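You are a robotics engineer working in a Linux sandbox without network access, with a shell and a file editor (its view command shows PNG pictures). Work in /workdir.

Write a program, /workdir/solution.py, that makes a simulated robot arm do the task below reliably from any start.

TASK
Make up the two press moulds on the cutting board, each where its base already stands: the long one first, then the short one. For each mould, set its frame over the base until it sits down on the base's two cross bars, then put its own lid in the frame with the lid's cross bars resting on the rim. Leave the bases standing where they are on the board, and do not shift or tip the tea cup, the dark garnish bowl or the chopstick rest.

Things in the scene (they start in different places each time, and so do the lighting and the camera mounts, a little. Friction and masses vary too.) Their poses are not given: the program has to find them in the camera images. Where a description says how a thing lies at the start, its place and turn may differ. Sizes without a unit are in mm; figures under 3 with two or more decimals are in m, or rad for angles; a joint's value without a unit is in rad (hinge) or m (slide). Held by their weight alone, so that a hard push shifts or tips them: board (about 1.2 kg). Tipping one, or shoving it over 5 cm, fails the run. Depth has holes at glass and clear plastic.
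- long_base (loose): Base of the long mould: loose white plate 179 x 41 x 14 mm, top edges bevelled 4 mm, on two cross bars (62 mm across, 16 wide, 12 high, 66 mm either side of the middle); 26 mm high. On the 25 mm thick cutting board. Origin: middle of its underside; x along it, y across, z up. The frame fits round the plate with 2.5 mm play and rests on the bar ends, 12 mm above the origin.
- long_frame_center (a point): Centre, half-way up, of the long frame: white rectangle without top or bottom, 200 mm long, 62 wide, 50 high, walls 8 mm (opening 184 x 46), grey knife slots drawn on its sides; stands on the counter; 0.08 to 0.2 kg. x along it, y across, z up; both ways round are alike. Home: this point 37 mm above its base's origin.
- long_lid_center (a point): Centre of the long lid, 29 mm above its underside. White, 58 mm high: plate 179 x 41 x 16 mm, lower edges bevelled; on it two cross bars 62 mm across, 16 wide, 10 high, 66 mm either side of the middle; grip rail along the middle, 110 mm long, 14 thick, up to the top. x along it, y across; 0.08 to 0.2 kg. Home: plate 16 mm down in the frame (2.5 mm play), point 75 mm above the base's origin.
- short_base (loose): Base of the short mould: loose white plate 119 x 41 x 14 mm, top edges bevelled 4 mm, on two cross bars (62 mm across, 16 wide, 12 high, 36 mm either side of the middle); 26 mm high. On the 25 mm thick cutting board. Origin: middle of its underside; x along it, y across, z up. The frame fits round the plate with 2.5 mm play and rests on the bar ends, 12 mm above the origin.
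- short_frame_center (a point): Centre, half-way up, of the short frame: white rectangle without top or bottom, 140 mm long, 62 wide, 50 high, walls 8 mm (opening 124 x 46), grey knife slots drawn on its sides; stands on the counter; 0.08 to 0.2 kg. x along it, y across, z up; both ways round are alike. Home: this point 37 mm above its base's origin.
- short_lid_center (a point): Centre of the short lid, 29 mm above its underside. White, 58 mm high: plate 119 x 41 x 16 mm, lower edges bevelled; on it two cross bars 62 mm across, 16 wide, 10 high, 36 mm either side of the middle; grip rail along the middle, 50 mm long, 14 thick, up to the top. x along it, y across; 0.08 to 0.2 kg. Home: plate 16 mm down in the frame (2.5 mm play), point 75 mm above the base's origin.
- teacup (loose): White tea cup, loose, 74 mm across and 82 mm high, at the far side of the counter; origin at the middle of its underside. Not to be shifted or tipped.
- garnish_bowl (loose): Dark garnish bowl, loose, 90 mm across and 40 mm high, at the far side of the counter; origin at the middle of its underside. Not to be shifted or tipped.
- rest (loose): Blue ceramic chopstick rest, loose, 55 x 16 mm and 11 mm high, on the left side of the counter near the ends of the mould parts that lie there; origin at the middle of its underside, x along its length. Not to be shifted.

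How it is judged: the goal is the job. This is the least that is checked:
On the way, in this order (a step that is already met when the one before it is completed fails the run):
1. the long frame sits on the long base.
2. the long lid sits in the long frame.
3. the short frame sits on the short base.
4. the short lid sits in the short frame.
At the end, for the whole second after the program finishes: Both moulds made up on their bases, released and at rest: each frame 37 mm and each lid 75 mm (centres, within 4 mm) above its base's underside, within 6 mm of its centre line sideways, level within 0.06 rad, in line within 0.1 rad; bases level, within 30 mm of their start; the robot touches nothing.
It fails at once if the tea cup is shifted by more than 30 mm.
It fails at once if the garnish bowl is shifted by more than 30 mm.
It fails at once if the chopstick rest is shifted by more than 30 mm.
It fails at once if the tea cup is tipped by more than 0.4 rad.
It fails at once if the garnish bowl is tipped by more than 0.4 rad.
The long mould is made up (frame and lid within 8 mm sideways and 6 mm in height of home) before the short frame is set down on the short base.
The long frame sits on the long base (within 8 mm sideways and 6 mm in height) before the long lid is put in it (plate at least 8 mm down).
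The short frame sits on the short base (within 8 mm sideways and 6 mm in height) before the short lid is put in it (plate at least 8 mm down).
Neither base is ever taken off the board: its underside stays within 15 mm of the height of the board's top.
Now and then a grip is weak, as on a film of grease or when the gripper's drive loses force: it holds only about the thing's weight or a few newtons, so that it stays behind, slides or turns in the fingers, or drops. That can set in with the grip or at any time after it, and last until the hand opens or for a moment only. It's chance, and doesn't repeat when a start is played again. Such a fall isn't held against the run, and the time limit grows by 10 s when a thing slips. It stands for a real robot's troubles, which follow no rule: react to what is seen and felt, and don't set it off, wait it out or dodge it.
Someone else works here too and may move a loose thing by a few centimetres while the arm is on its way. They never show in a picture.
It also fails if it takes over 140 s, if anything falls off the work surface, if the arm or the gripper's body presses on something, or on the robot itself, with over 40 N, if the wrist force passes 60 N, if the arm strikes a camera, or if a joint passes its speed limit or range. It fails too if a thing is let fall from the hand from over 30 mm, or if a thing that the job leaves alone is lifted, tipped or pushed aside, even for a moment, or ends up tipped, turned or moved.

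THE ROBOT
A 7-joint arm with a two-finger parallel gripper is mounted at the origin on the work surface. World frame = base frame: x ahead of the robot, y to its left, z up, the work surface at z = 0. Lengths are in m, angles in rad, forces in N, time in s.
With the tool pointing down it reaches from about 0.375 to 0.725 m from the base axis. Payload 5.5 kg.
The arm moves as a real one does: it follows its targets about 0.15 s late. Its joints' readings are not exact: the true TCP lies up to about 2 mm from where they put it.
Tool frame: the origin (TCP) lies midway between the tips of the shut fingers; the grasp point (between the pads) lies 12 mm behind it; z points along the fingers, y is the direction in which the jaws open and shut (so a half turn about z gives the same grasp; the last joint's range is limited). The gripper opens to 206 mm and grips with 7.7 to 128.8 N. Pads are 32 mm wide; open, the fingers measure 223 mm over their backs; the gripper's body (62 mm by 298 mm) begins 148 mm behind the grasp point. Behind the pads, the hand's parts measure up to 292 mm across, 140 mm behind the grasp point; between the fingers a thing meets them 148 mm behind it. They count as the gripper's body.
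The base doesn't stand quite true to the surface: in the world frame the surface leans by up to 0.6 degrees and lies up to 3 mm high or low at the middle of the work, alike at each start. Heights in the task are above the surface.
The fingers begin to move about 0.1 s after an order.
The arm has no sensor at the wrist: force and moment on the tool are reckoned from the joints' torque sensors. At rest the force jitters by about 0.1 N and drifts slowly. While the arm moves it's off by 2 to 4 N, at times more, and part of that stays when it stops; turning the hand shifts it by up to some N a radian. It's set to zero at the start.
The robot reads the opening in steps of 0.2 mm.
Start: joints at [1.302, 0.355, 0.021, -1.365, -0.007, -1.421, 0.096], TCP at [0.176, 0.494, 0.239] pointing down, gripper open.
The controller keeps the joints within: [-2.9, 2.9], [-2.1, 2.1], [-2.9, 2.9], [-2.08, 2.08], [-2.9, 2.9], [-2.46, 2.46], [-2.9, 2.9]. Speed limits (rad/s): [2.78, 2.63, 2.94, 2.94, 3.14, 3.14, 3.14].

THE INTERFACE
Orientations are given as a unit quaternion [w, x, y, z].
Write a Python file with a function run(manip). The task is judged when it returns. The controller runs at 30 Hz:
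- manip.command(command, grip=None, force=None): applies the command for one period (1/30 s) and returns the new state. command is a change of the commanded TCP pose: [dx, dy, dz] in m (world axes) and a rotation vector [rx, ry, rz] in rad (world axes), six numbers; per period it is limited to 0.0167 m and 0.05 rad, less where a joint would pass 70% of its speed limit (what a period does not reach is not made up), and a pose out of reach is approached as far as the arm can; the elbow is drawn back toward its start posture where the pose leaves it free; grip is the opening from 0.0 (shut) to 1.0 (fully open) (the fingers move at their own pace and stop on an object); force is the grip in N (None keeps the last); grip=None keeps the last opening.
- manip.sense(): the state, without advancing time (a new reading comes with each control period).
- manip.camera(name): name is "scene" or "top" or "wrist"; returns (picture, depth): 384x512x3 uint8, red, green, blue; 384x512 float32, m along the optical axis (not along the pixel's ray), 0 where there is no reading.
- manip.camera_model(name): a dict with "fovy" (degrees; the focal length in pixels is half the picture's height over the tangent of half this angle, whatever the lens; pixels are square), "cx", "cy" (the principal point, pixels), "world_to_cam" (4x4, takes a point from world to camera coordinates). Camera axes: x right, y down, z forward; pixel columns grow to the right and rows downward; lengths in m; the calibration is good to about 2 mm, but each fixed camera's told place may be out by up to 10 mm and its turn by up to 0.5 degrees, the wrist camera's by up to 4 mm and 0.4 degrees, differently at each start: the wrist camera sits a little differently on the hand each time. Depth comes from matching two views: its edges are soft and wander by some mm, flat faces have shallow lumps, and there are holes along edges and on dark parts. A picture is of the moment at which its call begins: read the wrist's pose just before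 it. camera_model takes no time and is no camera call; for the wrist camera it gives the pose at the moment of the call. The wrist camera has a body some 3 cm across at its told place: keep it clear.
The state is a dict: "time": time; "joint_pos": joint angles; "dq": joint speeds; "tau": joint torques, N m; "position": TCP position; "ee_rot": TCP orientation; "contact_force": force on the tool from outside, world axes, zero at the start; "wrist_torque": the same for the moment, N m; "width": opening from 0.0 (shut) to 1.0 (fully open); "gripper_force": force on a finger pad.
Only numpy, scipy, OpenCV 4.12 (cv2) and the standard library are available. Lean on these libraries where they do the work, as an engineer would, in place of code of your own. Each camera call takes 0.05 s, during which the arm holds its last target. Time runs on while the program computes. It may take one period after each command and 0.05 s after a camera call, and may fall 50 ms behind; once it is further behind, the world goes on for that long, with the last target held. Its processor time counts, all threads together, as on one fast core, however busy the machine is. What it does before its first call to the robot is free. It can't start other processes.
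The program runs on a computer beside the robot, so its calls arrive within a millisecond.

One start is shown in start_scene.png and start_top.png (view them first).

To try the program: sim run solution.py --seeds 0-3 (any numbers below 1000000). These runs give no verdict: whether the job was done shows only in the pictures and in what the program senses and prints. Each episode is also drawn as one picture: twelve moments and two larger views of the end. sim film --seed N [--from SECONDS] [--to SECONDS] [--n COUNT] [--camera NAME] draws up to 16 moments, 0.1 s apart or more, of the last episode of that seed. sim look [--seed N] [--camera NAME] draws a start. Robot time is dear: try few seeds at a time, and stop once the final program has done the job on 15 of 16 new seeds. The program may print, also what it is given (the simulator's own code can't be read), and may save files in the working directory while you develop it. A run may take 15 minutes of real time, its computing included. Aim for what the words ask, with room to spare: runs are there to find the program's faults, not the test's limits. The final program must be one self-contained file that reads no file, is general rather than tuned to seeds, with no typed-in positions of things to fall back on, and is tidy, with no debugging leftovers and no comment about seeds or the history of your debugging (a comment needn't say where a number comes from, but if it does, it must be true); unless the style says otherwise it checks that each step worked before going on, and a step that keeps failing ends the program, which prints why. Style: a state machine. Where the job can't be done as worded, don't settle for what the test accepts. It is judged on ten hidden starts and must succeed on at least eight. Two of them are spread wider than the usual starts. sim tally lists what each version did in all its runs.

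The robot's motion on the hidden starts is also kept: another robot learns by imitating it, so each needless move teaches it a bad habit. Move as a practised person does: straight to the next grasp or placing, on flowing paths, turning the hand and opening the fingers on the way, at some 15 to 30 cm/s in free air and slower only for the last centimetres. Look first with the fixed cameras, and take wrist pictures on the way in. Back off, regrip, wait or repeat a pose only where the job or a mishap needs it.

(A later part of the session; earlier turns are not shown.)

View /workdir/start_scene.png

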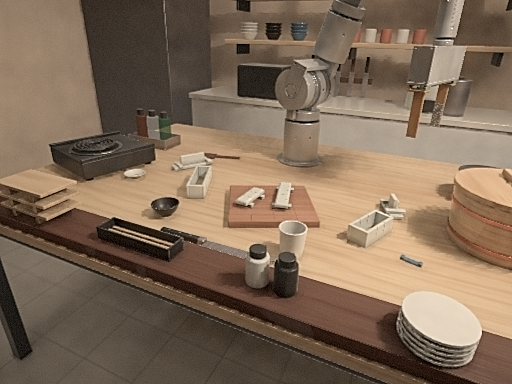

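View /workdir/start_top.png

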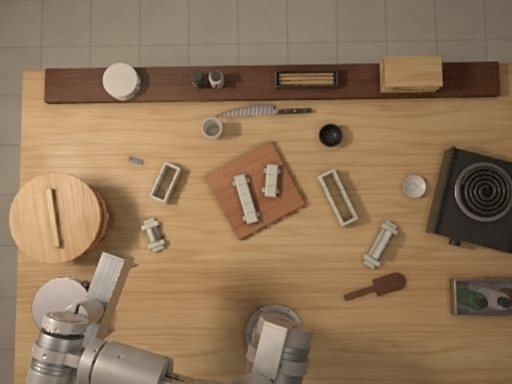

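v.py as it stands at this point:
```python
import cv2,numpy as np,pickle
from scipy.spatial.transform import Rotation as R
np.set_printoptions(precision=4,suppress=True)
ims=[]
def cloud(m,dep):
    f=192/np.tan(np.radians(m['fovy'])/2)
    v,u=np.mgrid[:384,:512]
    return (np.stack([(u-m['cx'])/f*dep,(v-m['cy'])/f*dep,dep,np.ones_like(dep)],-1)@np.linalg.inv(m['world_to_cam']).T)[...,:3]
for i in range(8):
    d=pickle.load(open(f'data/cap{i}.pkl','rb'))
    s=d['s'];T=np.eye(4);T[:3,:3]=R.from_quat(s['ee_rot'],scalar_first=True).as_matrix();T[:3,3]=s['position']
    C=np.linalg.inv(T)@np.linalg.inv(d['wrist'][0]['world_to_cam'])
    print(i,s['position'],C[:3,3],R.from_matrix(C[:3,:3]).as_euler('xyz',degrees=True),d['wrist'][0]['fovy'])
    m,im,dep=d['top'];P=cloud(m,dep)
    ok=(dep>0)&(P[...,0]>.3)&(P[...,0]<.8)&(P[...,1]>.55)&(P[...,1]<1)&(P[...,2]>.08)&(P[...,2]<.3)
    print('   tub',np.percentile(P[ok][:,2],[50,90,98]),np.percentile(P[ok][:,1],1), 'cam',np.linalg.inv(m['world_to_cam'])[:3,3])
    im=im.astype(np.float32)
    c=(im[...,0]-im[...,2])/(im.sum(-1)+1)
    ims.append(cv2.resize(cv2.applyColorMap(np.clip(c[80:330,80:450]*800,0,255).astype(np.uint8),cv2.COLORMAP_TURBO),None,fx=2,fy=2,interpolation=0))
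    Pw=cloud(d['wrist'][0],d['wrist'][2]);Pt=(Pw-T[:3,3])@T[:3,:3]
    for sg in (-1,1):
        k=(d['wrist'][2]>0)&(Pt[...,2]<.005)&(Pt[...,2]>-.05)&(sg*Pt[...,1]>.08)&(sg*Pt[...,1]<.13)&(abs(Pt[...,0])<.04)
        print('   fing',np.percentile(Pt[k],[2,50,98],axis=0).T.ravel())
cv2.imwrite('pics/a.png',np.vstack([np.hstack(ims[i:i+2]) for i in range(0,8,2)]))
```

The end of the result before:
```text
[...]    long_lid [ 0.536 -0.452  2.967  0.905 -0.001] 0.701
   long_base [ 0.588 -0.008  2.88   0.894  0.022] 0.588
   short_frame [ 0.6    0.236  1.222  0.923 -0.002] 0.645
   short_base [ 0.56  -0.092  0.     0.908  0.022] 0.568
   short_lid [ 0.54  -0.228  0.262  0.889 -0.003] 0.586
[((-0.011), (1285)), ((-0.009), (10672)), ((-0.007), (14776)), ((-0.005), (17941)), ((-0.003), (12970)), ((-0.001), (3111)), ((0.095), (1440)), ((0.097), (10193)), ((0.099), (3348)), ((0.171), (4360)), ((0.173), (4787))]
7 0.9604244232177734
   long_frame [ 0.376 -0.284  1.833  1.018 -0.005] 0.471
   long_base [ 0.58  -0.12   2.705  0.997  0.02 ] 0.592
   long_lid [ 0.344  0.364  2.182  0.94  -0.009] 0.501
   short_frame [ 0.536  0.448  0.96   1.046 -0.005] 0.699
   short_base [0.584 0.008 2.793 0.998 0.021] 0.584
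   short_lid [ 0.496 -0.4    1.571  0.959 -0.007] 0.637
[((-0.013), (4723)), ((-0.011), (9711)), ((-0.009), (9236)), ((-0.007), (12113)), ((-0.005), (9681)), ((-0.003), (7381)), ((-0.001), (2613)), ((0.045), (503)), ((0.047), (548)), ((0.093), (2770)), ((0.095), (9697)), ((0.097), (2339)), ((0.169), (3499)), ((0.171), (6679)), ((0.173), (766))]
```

```bash
cd /workdir; sed -n '1,/^    return out/p' det.py > exp.py; cat >> exp.py <<'E'
from scipy.spatial.transform import Rotation as R
def run(m):
    log=[];pics=[]
    s=m.sense()
    o=detect(m.camera_model('top'),*m.camera('top'))
    Rm=R.from_quat(s['ee_rot'],scalar_first=True).as_matrix()
    cmd=np.r_[s['position'],np.arctan2(Rm[1,0],Rm[0,0])]
    def pic(tag):
        s=m.sense();pics.append((tag,s,m.camera_model('wrist'))+tuple(m.camera('wrist')))
    def step(d,**k):
        s=m.command([d[0],d[1],d[2],0,0,d[3]],**k);cmd[:]+=d;log.append((cmd.copy(),s));return s
    def go(g,T,tag=None,every=12,**k):
        a=cmd.copy();n=int(T*30);g=np.array(g)
        pol=lambda p:np.array([np.hypot(p[0],p[1]),np.arctan2(p[1],p[0]),p[2],p[3]])
        for i in range(1,n+1):
            u=i/n;u=u**3*(10-15*u+6*u*u);q=pol(a)+(pol(g)-pol(a))*u
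            step(np.array([q[0]*np.cos(q[1]),q[0]*np.sin(q[1]),q[2],q[3]])-cmd,**k)
            if tag and i%every==0 and i>n*.4: pic(tag)
    def wait(n,**k):
        for i in range(n): step(np.zeros(4),**k)
    def near(a,ref): return ref+(a-ref+np.pi/2)%np.pi-np.pi/2
    for name,w in (('long_frame',.6),('long_lid',.4)):
        x,y,a=o[name][:3];a=near(a,np.arctan2(y,x))
        go([x,y,.18,a],3.5,name,grip=w,force=20);wait(10);pic(name+' still')
        go([x,y,.1,a],1,name);wait(10);pic(name+' still')
        go([x,y,.03,a],1,name);wait(8);pic(name+' still')
        wait(40,grip=0);pic(name+' grip')
        go([x,y,.13,a],1,name+' lift');wait(10);pic(name+' held')
        bx,by,ba=o['long_base'][:3];ba=near(ba,a)
        go([bx,by,.13,ba],2.5,name+' carry',8);wait(10);pic(name+' over')
        go([x,y,.13,a],2);go([x,y,.04,a],1);wait(10);f0=m.sense()['contact_force'][2]
        for i in range(40):
            s=step(np.array([0,0,-.0007,0]))
            if s['contact_force'][2]-f0>4:break
        wait(15);wait(20,grip=w);go([x,y,.18,a],1)
    go([.71,0,.1,0],2);go([.71,0,.25,0],2);wait(10);go([.5,0,.25,0],2);wait(10)
    pickle.dump((log,pics,o),open('data/exp.pkl','wb'))
E
sim run exp.py --seeds 0
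```

```text
seed 0: ran (46.53 s, 0.31 s of it while the program computed)
  peaks (forces smoothed over 0.04 s; joint_speed as a share of its limit): {'wrist_N': 43.59, 'joint_speed': 0.28}
seed 0 drawn, picture: /workdir/pics/film_9_0.png
1 run
```

```bash
cd /workdir; cat > v2.py <<'E'
import cv2,numpy as np,pickle
np.set_printoptions(precision=4,suppress=True,linewidth=200)
log,pics,o=pickle.load(open('data/exp.pkl','rb'))
ims=[]
for i,(tag,s,m,im,dep) in enumerate(pics):
    a=im[:290,:,::-1].copy();cv2.putText(a,f'{i} {tag} z={s["position"][2]:.3f}',(5,283),0,.5,(0,0,255));ims.append(a)
while len(ims)%4: ims.append(ims[0]*0)
cv2.imwrite('pics/a.png',np.vstack([np.hstack(ims[i:i+4]) for i in range(0,len(ims),4)])[:290*6])
for i,(c,s) in enumerate(log):
    if i%12==0 or abs(s['contact_force'][2])>5 and i%2==0 or 0<s['gripper_force']<19: print(i,round(s['time'],2),c[:3],(s['position']-c[:3])*1000,s['contact_force'].round(1),s['wrist_torque'].round(2),round(s['width']*206,1),round(s['gripper_force'],1))
E
python3 v2.py
```

View /workdir/pics/a.png

View /workdir/pics/film_9_0.png

```text
0 0.39 [0.1763 0.4941 0.2381] [0.09   0.3603 0.2364] [-0.2 -0.5  0.2] [-0.09  0.03  0.02] 206.0 0.0
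12 0.79 [0.1902 0.4876 0.2372] [-11.3577   5.8736   1.2863] [-1.8  1.3 -0.2] [0.18 0.22 0.  ] 132.3 0.0
24 1.19 [0.2542 0.451  0.2328] [-27.8903  19.6783   4.7401] [-0.1  1.6 -0.1] [ 0.22 -0.03 -0.05] 123.6 0.0
36 1.59 [0.3594 0.3569 0.2242] [-38.6095  42.2343   4.8448] [ 2.6  1.  -0.2] [ 0.06 -0.47 -0.11] 123.6 0.0
48 2.04 [0.4506 0.1961 0.2127] [-16.0917  43.2491   4.2791] [ 8.8 -6.7 -1.4] [-1.01 -1.28 -0.34] 123.6 0.0
60 2.49 [0.4753 0.0074 0.2004] [ 1.6989 43.7639  4.2431] [  7.7 -13.6  -2.1] [-2.13 -1.22 -0.58] 123.6 0.0
72 2.94 [ 0.4377 -0.1467  0.1898] [12.4178 30.2617  3.5949] [  5.8 -16.2   0.1] [-2.53 -0.99 -0.72] 123.6 0.0
84 3.39 [ 0.3871 -0.2346  0.183 ] [ 9.7772 13.7299  1.896 ] [  1.5 -17.4  -0.5] [-2.79 -0.31 -0.77] 123.6 0.0
96 3.84 [ 0.3622 -0.2655  0.1802] [ 1.9747  3.3833 -0.0933] [  1.  -17.4  -0.4] [-2.88 -0.2  -0.81] 123.6 0.0
108 4.24 [ 0.36  -0.268  0.18 ] [0.6164 1.0212 0.3575] [  2.  -15.4  -0.3] [-2.59 -0.32 -0.75] 123.6 0.0
120 4.69 [ 0.36   -0.268   0.1754] [0.3661 0.1751 4.7472] [  1.5 -15.6  -0. ] [-2.62 -0.23 -0.75] 123.6 0.0
132 5.09 [ 0.36   -0.268   0.1254] [ 0.8341 -0.454  23.9208] [  1.2 -16.5   0.4] [-2.8  -0.21 -0.84] 123.6 0.0
144 5.54 [ 0.36  -0.268  0.1  ] [-0.4074 -0.3835  3.5685] [  1.7 -17.4  -0.6] [-2.91 -0.25 -0.83] 123.6 0.0
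156 5.99 [ 0.36   -0.268   0.0998] [-0.254   1.0386 -0.9961] [  2.1 -16.3  -0.5] [-2.78 -0.35 -0.79] 123.6 0.0
168 6.39 [ 0.36   -0.268   0.0694] [ 2.4034 -0.6895 19.8226] [  2.2 -16.8   1.5] [-2.82 -0.37 -0.84] 123.6 0.0
180 6.84 [ 0.36   -0.268   0.0313] [-1.7087  0.2948  5.5644] [  0.9 -16.2  -1.9] [-2.74 -0.11 -0.78] 123.6 0.0
192 7.24 [ 0.36  -0.268  0.03 ] [0.6734 0.5751 0.5864] [  1.3 -15.9  -0.4] [-2.69 -0.2  -0.77] 123.6 0.0
203 7.66 [ 0.36  -0.268  0.03 ] [-0.1254  1.1234 -0.5808] [  1.8 -16.5   0.2] [-2.8  -0.22 -0.77] 66.3 0.2
204 7.69 [ 0.36  -0.268  0.03 ] [-0.1917  1.0901 -0.6236] [  3.5 -13.9   8.9] [-2.14 -0.65 -0.84] 62.8 19.7
206 7.76 [ 0.36  -0.268  0.03 ] [-0.1973  1.0583 -0.7181] [-0.2 -9.7 23.4] [-0.9   0.37 -0.84] 62.8 19.7
208 7.83 [ 0.36  -0.268  0.03 ] [-0.1205  1.0283 -0.7353] [-3.6 -5.9 32.8] [ 0.26  1.35 -0.83] 62.8 19.7
210 7.89 [ 0.36  -0.268  0.03 ] [-0.1405  1.0272 -0.7099] [-1.3 -8.  28.7] [-0.37  0.66 -0.82] 62.8 19.7
212 7.96 [ 0.36  -0.268  0.03 ] [-0.1405  1.0654 -0.6938] [ -0.1 -10.2  23.1] [-1.    0.27 -0.84] 62.8 19.7
214 8.03 [ 0.36  -0.268  0.03 ] [-0.1881  1.0806 -0.7328] [  0.2 -10.5  23.2] [-1.1   0.17 -0.85] 62.8 19.7
216 8.09 [ 0.36  -0.268  0.03 ] [-0.1451  1.0725 -0.7012] [  0.4 -10.5  22.9] [-1.13  0.1  -0.85] 62.8 19.7
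218 8.16 [ 0.36  -0.268  0.03 ] [-0.204   1.0461 -0.6969] [  1.  -11.2  21.7] [-1.31 -0.09 -0.84] 62.8 19.7
220 8.22 [ 0.36  -0.268  0.03 ] [-0.1681  1.0756 -0.6948] [  1.5 -11.8  20.6] [-1.47 -0.24 -0.85] 62.8 19.7
222 8.29 [ 0.36  -0.268  0.03 ] [-0.1697  1.0603 -0.6749] [  1.8 -12.3  19.6] [-1.63 -0.37 -0.86] 62.8 19.7
224 8.36 [ 0.36  -0.268  0.03 ] [-0.1505  1.0787 -0.6605] [  2.2 -12.8  18.8] [-1.77 -0.49 -0.86] 62.8 19.7
226 8.43 [ 0.36  -0.268  0.03 ] [-0.1703  1.0336 -0.689 ] [  1.4 -11.8  21.1] [-1.48 -0.26 -0.85] 62.8 19.7
228 8.49 [ 0.36  -0.268  0.03 ] [-0.1809  1.0719 -0.706 ] [  1.5 -11.9  20.5] [-1.5  -0.25 -0.85] 62.8 19.7
230 8.56 [ 0.36  -0.268  0.03 ] [-0.1616  1.0785 -0.6794] [  1.5 -11.8  20.6] [-1.51 -0.25 -0.85] 62.8 19.7
232 8.62 [ 0.36  -0.268  0.03 ] [-0.1942  1.0594 -0.7015] [  1.4 -12.   20.5] [-1.51 -0.25 -0.85] 62.8 19.7
234 8.74 [ 0.36   -0.268   0.0303] [-0.1693  1.0639 -0.9644] [  1.3 -12.1  20.5] [-1.56 -0.23 -0.86] 62.8 19.7
236 8.81 [ 0.36   -0.268   0.0319] [-0.1776  1.0615 -2.5879] [  1.7 -12.4  16.2] [-1.66 -0.34 -0.85] 62.8 19.7
240 8.94 [ 0.36   -0.268   0.0422] [  0.2163   0.3801 -11.7956] [  2.3 -16.9  -2.7] [-2.8  -0.34 -0.78] 62.8 19.7
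252 9.34 [ 0.36  -0.268  0.109] [ -0.7103   0.215  -26.1171] [  3.  -16.1  -2.5] [-2.72 -0.43 -0.79] 62.8 19.7
264 9.79 [ 0.36  -0.268  0.13 ] [-0.65    0.108  -1.5163] [  1.2 -17.7  -1.9] [-3.   -0.17 -0.86] 62.8 19.7
276 10.24 [ 0.3602 -0.2677  0.13  ] [0.8836 0.3121 0.5655] [  1.6 -17.1  -1.3] [-2.86 -0.25 -0.83] 62.8 19.7
288 10.64 [ 0.3716 -0.252   0.13  ] [ -6.5701 -10.7148   1.0262] [  1.7 -18.5  -1.3] [-3.04 -0.29 -0.87] 62.8 19.7
300 11.04 [ 0.4018 -0.2019  0.13  ] [-12.7177 -20.8561   0.4761] [  3.  -17.   -1.3] [-2.84 -0.49 -0.82] 62.8 19.7
312 11.49 [ 0.433  -0.1246  0.13  ] [-11.4363 -29.1305   0.526 ] [  4.7 -14.3  -2.4] [-2.39 -0.78 -0.67] 62.8 19.7
324 11.99 [ 0.4487 -0.0496  0.13  ] [ -3.7227 -19.6526   0.4506] [  6.8 -10.4  -2.3] [-1.82 -1.1  -0.56] 62.8 19.7
336 12.44 [ 0.4519 -0.0072  0.13  ] [ -0.5309 -11.0172   0.433 ] [ 7.1 -7.6 -2.1] [-1.34 -1.22 -0.46] 62.8 19.7
348 12.94 [0.452 0.    0.13 ] [-0.952   0.2535  0.6276] [ 7.5 -7.4 -1.5] [-1.27 -1.26 -0.45] 62.8 19.7
360 13.39 [ 0.452  -0.0003  0.13  ] [0.4498 0.4676 0.5248] [ 6.3 -7.8 -1.2] [-1.31 -1.04 -0.39] 62.8 19.7
372 13.79 [ 0.4507 -0.0299  0.13  ] [ 1.9388 19.4583  0.4696] [ 6.9 -5.5 -1.2] [-0.96 -1.18 -0.42] 62.8 19.7
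384 14.19 [ 0.4355 -0.116   0.13  ] [10.3131 36.2     0.4278] [ 7.2 -9.6 -1.6] [-1.65 -1.18 -0.56] 62.8 19.7
396 14.59 [ 0.3968 -0.2114  0.13  ] [17.7431 31.1373  0.4602] [  5.3 -14.2  -2.4] [-2.41 -0.8  -0.72] 62.8 19.7
408 14.99 [ 0.3646 -0.2619  0.13  ] [ 9.6704 10.5904  0.4467] [  1.6 -16.5  -1.1] [-2.71 -0.29 -0.77] 62.8 19.7
420 15.39 [ 0.36   -0.268   0.1292] [ 0.0443 -0.8433  0.999 ] [  1.2 -17.2  -1.9] [-2.86 -0.18 -0.81] 62.8 19.7
432 15.79 [ 0.36  -0.268  0.085] [ 1.2519 -0.2058 25.4536] [  1.4 -15.7  -0.8] [-2.64 -0.16 -0.78] 62.8 19.7
444 16.19 [ 0.36   -0.268   0.0408] [-2.5339  0.1454 10.0292] [  2.2 -17.   -2.4] [-2.88 -0.37 -0.82] 62.8 19.7
456 16.59 [ 0.36  -0.268  0.04 ] [ 0.828  -0.0128  0.952 ] [  1.4 -16.4  -1.4] [-2.74 -0.21 -0.79] 62.8 19.7
468 16.99 [ 0.36   -0.268   0.0323] [0.9131 0.6683 4.0457] [  2.  -17.4  -1.2] [-2.93 -0.32 -0.85] 62.8 19.7
478 17.32 [ 0.36  -0.268  0.026] [0.351  0.5801 2.8908] [ -0.9 -14.9  41.4] [-2.24  0.4  -0.2 ] 62.8 20.1
480 17.39 [ 0.36  -0.268  0.026] [0.4922 0.3157 2.3898] [ -3.7 -11.9  43.2] [-1.42  1.27 -0.24] 62.8 20.1
482 17.46 [ 0.36  -0.268  0.026] [0.6218 0.1356 2.0208] [ -4.8 -14.8  41.8] [-2.12  1.64 -0.26] 62.8 20.1
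484 17.52 [ 0.36  -0.268  0.026] [0.6187 0.0106 1.7758] [ -3.7 -14.5  40.5] [-2.01  1.26 -0.28] 62.8 20.1
486 17.59 [ 0.36  -0.268  0.026] [ 0.5884 -0.0237  1.6352] [ -4.3 -14.5  40. ] [-2.03  1.54 -0.33] 62.8 20.0
488 17.66 [ 0.36  -0.268  0.026] [ 0.6309 -0.0687  1.5781] [ -5.2 -13.6  44.4] [-1.86  1.62 -0.34] 62.8 20.1
490 17.73 [ 0.36  -0.268  0.026] [ 0.6347 -0.1125  1.4972] [ -5.  -14.   41.1] [-1.94  1.52 -0.27] 62.8 20.1
492 17.79 [ 0.36  -0.268  0.026] [ 0.6245 -0.1385  1.4125] [ -5.1 -13.6  42.1] [-1.84  1.63 -0.3 ] 62.8 20.1
494 17.86 [ 0.36  -0.268  0.026] [ 0.6389 -0.1563  1.336 ] [ -4.  -14.1  42.4] [-2.01  1.42 -0.27] 62.8 20.1
504 18.19 [ 0.36  -0.268  0.026] [0.1658 0.8344 0.0468] [  1.8 -17.1   0. ] [-2.88 -0.31 -0.83] 120.7 0.0
516 18.59 [ 0.36  -0.268  0.029] [-0.2971  0.6402 -3.2618] [  1.9 -17.2   0.2] [-2.92 -0.35 -0.83] 123.6 0.0
528 18.99 [ 0.36   -0.268   0.1126] [ -2.9269   2.4595 -43.5329] [  1.4 -16.8  -3. ] [-2.82 -0.16 -0.78] 123.6 0.0
540 19.39 [ 0.36   -0.268   0.1796] [  0.8076  -1.9115 -11.4082] [  1.3 -17.    0.7] [-2.86 -0.15 -0.83] 123.6 0.0
552 19.79 [ 0.3641 -0.2656  0.18  ] [-4.1622 -0.8534 -1.3432] [  1.9 -16.3   0.3] [-2.75 -0.37 -0.78] 84.7 0.0
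564 20.19 [ 0.3957 -0.2452  0.18  ] [-15.7336 -12.3824   2.9646] [  0.9 -17.3   0.2] [-2.88 -0.16 -0.83] 82.4 0.0
576 20.59 [ 0.4623 -0.1874  0.18  ] [-26.2799 -25.3805   0.4926] [  2.8 -15.9  -0.9] [-2.64 -0.4  -0.75] 82.4 0.0
588 20.99 [ 0.5418 -0.0759  0.18  ] [-26.8822 -45.516    0.5344] [  4.9 -16.1   0.3] [-2.62 -0.85 -0.76] 82.4 0.0
600 21.44 [0.5957 0.0822 0.18  ] [-14.3172 -60.5933   0.5529] [  5.4 -12.   -1.1] [-2.   -0.85 -0.55] 82.4 0.0
612 21.89 [0.6023 0.2459 0.18  ] [  2.8899 -56.3632   0.4904] [  8.2 -10.3  -1. ] [-1.74 -1.33 -0.55] 82.4 0.0
624 22.34 [0.5789 0.3668 0.18  ] [  9.4501 -35.4282   0.3658] [ 6.7 -6.4 -0.3] [-1.15 -1.11 -0.38] 82.4 0.0
636 22.79 [0.5595 0.4234 0.18  ] [  5.6827 -14.2947   0.511 ] [ 7.  -4.3 -0.2] [-0.75 -1.19 -0.35] 82.4 0.0
648 23.24 [0.556 0.432 0.18 ] [ 1.5783 -0.947   0.7264] [ 5.7 -5.2  0.4] [-0.84 -0.94 -0.26] 82.4 0.0
660 23.69 [0.556  0.432  0.1793] [0.4943 0.042  1.1507] [ 5.7 -5.6 -0.1] [-0.93 -0.95 -0.28] 82.4 0.0
672 24.09 [0.556 0.432 0.14 ] [ 1.3567  0.944  21.8317] [ 6.9 -5.3  0.5] [-0.93 -1.17 -0.34] 82.4 0.0
684 24.54 [0.556  0.432  0.1007] [-1.2003 -1.3549  4.5537] [ 5.1 -4.  -0.8] [-0.63 -0.89 -0.26] 82.4 0.0
696 24.94 [0.556 0.432 0.1  ] [-0.2565 -0.0178  0.3903] [ 5.1 -4.   0.3] [-0.65 -0.85 -0.25] 82.4 0.0
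708 25.39 [0.556  0.432  0.0817] [ 2.2267  2.1591 14.4417] [ 6.9 -5.1  1.3] [-0.87 -1.16 -0.35] 82.4 0.0
720 25.79 [0.556  0.432  0.0361] [-0.7459 -0.3918 12.9086] [ 5.7 -4.8  0.2] [-0.75 -0.99 -0.28] 82.4 0.0
732 26.24 [0.556 0.432 0.03 ] [0.4632 0.6009 1.0821] [ 5.9 -5.3  0.8] [-0.86 -1.01 -0.3 ] 82.4 0.0
744 26.69 [0.556 0.432 0.03 ] [-1.1762 -0.5819 -0.5449] [ 5.6 -5.5 -0.1] [-0.93 -0.94 -0.28] 42.1 0.0
746 26.76 [0.556 0.432 0.03 ] [-1.2225 -0.7092 -0.6593] [ 4.5 -1.7  0.4] [-0.22 -0.74 -0.27] 25.2 0.7
747 26.79 [0.556 0.432 0.03 ] [-1.1358 -0.5371 -0.5591] [ 5.4 -5.4 -1.1] [-0.92 -0.95 -0.29] 16.6 0.0
756 27.09 [0.556 0.432 0.03 ] [0.0729 0.3346 0.1831] [ 5.6 -5.5 -2.4] [-0.96 -0.95 -0.28] 14.0 20.0
768 27.49 [0.556 0.432 0.03 ] [0.2996 0.5913 0.3855] [ 6.  -5.3 -2.4] [-0.94 -1.01 -0.3 ] 14.0 20.0
780 27.94 [0.556  0.432  0.0335] [ 0.4974  0.7333 -3.0427] [ 5.4 -5.4 -2.5] [-0.94 -0.93 -0.27] 14.0 20.0
786 28.14 [0.556  0.432  0.0562] [ -0.933   -0.6932 -21.6225] [ 5.8 -4.  -5.1] [-0.73 -1.   -0.3 ] 14.0 20.0
788 28.21 [0.556  0.432  0.0676] [ -1.268   -1.971  -26.7437] [ 5.1 -4.4 -5.5] [-0.83 -0.9  -0.27] 14.0 20.0
792 28.34 [0.556  0.432  0.0924] [  0.9316  -2.9404 -28.3687] [ 7.4 -5.1 -3. ] [-0.9  -1.28 -0.34] 14.0 20.0
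804 28.79 [0.556 0.432 0.13 ] [-0.9303  3.6288 -3.6835] [ 6.  -3.6 -1.9] [-0.66 -1.03 -0.3 ] 14.0 20.0
816 29.24 [0.556 0.432 0.13 ] [-0.4805  0.7273 -0.223 ] [ 5.6 -4.9 -2.7] [-0.86 -0.97 -0.29] 14.0 20.0
828 29.64 [0.5591 0.4115 0.13  ] [-1.2591 14.7372  2.3222] [ 6.2 -3.5 -3.1] [-0.71 -1.05 -0.31] 14.0 20.0
840 30.04 [0.5645 0.3246 0.13  ] [-1.003  38.1817  0.5579] [ 6.6 -4.5 -2.2] [-0.79 -1.13 -0.32] 14.0 20.0
852 30.49 [0.5482 0.193  0.13  ] [ 8.6509 42.6121  0.9898] [ 7.4 -2.6 -1.8] [-0.52 -1.24 -0.35] 14.0 20.0
864 30.99 [0.5041 0.0772 0.13  ] [11.3108 23.063   0.7918] [ 6.8 -8.6 -1.8] [-1.36 -1.19 -0.41] 14.0 20.0
876 31.44 [0.4639 0.0148 0.13  ] [ 9.7032 13.4794  0.7998] [ 7.1 -6.4 -2.1] [-1.07 -1.23 -0.42] 14.0 20.0
888 31.94 [0.452  0.0001 0.13  ] [1.4357 1.7317 0.5055] [ 7.8 -6.8 -2.2] [-1.15 -1.34 -0.47] 14.0 20.0
900 32.34 [0.452 0.    0.13 ] [ 0.0496 -0.34    0.4516] [ 7.3 -6.1 -1.9] [-1.02 -1.23 -0.43] 14.0 20.0
912 32.79 [0.4663 0.0178 0.13  ] [-10.6868 -13.0517   0.849 ] [ 3.9 -9.  -1.4] [-1.45 -0.72 -0.38] 14.0 20.0
924 33.19 [0.5204 0.1107 0.13  ] [-20.0774 -43.4753   0.8816] [ 6.6 -8.4 -1.9] [-1.38 -1.06 -0.4 ] 14.0 20.0
936 33.59 [0.5617 0.2719 0.13  ] [ -7.391  -61.1104   0.9914] [ 7.8 -6.9 -2.2] [-1.17 -1.26 -0.38] 14.0 20.0
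948 33.99 [0.5603 0.4019 0.13  ] [  4.8468 -34.1002   0.4547] [ 6.8 -4.7 -2.9] [-0.91 -1.12 -0.34] 14.0 20.0
960 34.39 [0.556 0.432 0.13 ] [ 0.7337  0.2682 -0.0867] [ 7.1 -4.8 -2.8] [-0.92 -1.23 -0.37] 14.0 20.0
972 34.79 [0.556  0.432  0.1014] [ 2.2379  1.9306 21.5521] [ 7.  -4.6  0.6] [-0.82 -1.16 -0.33] 14.0 20.0
984 35.19 [0.556  0.432  0.0452] [-0.6591 -1.8356 15.3336] [ 5.5 -4.9 -1.9] [-0.77 -0.94 -0.26] 14.0 20.0
996 35.59 [0.556 0.432 0.04 ] [0.3731 0.3049 0.7739] [ 5.7 -6.  -1.8] [-1.02 -0.98 -0.29] 14.0 20.0
1008 35.99 [0.556  0.432  0.0344] [1.1532 1.1261 4.5943] [ 6.1 -5.4 -0.4] [-0.86 -1.04 -0.3 ] 14.0 20.0
1020 36.39 [0.556 0.432 0.026] [0.2289 0.387  3.4346] [ 4.1 -3.5 19.8] [-0.03  0.17 -0.29] 14.0 20.0
1022 36.46 [0.556 0.432 0.026] [0.2816 0.5309 3.2417] [-4.3 -6.1 40. ] [-1.33  1.91 -0.31] 14.0 20.0
1024 36.52 [0.556 0.432 0.026] [0.2612 0.5636 3.2486] [-5.3 -8.  37. ] [-1.89  2.2  -0.32] 14.0 20.0
1026 36.59 [0.556 0.432 0.026] [0.257  0.5196 3.2496] [-5.8 -8.5 36.6] [-2.04  2.39 -0.32] 14.0 20.0
1028 36.66 [0.556 0.432 0.026] [0.2679 0.5409 3.2558] [-6.5 -8.5 40.2] [-2.04  2.57 -0.32] 14.0 20.0
1030 36.73 [0.556 0.432 0.026] [0.3288 0.5061 3.2655] [-6.2 -8.5 38.6] [-2.05  2.49 -0.32] 14.0 20.0
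1032 36.79 [0.556 0.432 0.026] [0.2631 0.5249 3.232 ] [-5.9 -8.4 37.3] [-2.04  2.41 -0.31] 14.0 20.0
1034 36.86 [0.556 0.432 0.026] [0.2576 0.5417 3.2522] [-5.6 -8.3 36.1] [-2.    2.31 -0.33] 14.0 20.0
1036 36.92 [0.556 0.432 0.026] [0.2818 0.5351 3.2694] [-5.4 -8.2 35.7] [-1.98  2.27 -0.32] 14.0 20.0
1038 36.99 [0.556 0.432 0.026] [0.2993 0.5441 3.2097] [-5.5 -7.6 41.4] [-1.85  2.28 -0.33] 14.0 20.0
1044 37.19 [0.556 0.432 0.026] [0.2029 0.5865 0.2347] [ 6.2 -5.3  0.4] [-0.85 -1.06 -0.31] 54.2 0.0
1056 37.59 [0.556  0.432  0.0261] [ 0.0065  0.2475 -0.0527] [ 6.5 -5.8  0.5] [-0.95 -1.1  -0.32] 82.4 0.0
1068 37.99 [0.556 0.432 0.084] [ -2.4752  -4.4998 -39.7108] [ 6.1 -4.6 -3.2] [-0.78 -1.03 -0.28] 82.4 0.0
1080 38.39 [0.556  0.432  0.1745] [ -2.2931   4.3072 -24.6614] [ 5.6 -4.7  1.1] [-0.8  -0.94 -0.28] 82.4 0.0
1092 38.79 [0.5598 0.4272 0.1789] [-4.6898  5.8895 -0.5298] [ 5.9 -4.3 -1.4] [-0.81 -1.01 -0.3 ] 82.4 0.0
1104 39.19 [0.6056 0.3612 0.1651] [-22.0454  34.9862   9.4836] [ 4.9 -3.1 -1. ] [-0.67 -0.87 -0.28] 82.4 0.0
1116 39.59 [0.6736 0.2155 0.1375] [-21.2932  58.2424  16.0664] [ 6.3 -4.3  0.3] [-0.76 -1.03 -0.32] 82.4 0.0
1128 39.99 [0.7061 0.0663 0.1113] [-5.6951 45.477  13.3884] [ 7.9 -5.8 -0.6] [-0.94 -1.26 -0.4 ] 82.4 0.0
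1140 40.39 [0.71   0.0024 0.1004] [0.4191 9.2861 6.0796] [ 6.6 -7.5  0.1] [-1.15 -1.15 -0.4 ] 82.4 0.0
1152 40.79 [0.71  0.    0.102] [-0.1338  0.4851 -1.0479] [ 7.  -5.1  0.4] [-0.85 -1.18 -0.39] 82.4 0.0
1164 41.19 [0.71   0.     0.1279] [ -1.7912   1.0137 -16.9981] [ 7.2 -6.9 -2.7] [-1.24 -1.21 -0.42] 82.4 0.0
1176 41.59 [0.71   0.     0.1797] [  0.4213   0.5143 -19.2115] [ 7.2 -7.4 -1.5] [-1.29 -1.21 -0.44] 82.4 0.0
1188 41.99 [0.71   0.     0.2287] [  1.2861   0.4557 -12.548 ] [ 6.9 -7.2 -1. ] [-1.27 -1.12 -0.42] 82.4 0.0
1200 42.39 [0.71   0.     0.2492] [1.5951 0.6214 0.68  ] [ 6.6 -7.2 -0. ] [-1.26 -1.08 -0.42] 82.4 0.0
1212 42.79 [0.71 0.   0.25] [-0.0718  0.2577 -0.0252] [ 7.4 -7.1 -0.4] [-1.21 -1.24 -0.44] 82.4 0.0
1224 43.19 [0.7044 0.     0.25  ] [ 3.8202 -0.2025 -1.385 ] [ 7.  -6.5 -0.4] [-1.1  -1.19 -0.42] 82.4 0.0
1236 43.59 [0.6606 0.     0.25  ] [20.3182  1.0183 -1.6307] [ 7.9 -6.8 -0.6] [-1.17 -1.3  -0.42] 82.4 0.0
1248 43.99 [0.5854 0.     0.25  ] [26.9058 -4.0443 -1.0767] [ 7.5 -8.1  0.2] [-1.32 -1.3  -0.44] 82.4 0.0
1260 44.39 [0.5217 0.     0.25  ] [17.3385 -3.4691 -0.5643] [ 6.4 -7.5 -0.2] [-1.26 -1.16 -0.42] 82.4 0.0
1272 44.79 [0.5002 0.     0.25  ] [ 2.9206 -1.44    0.2171] [ 6.6 -7.3 -0.6] [-1.25 -1.13 -0.43] 82.4 0.0
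1284 45.19 [0.5  0.   0.25] [0.6087 0.3693 0.3759] [ 7.6 -8.  -1. ] [-1.39 -1.27 -0.47] 82.4 0.0
```

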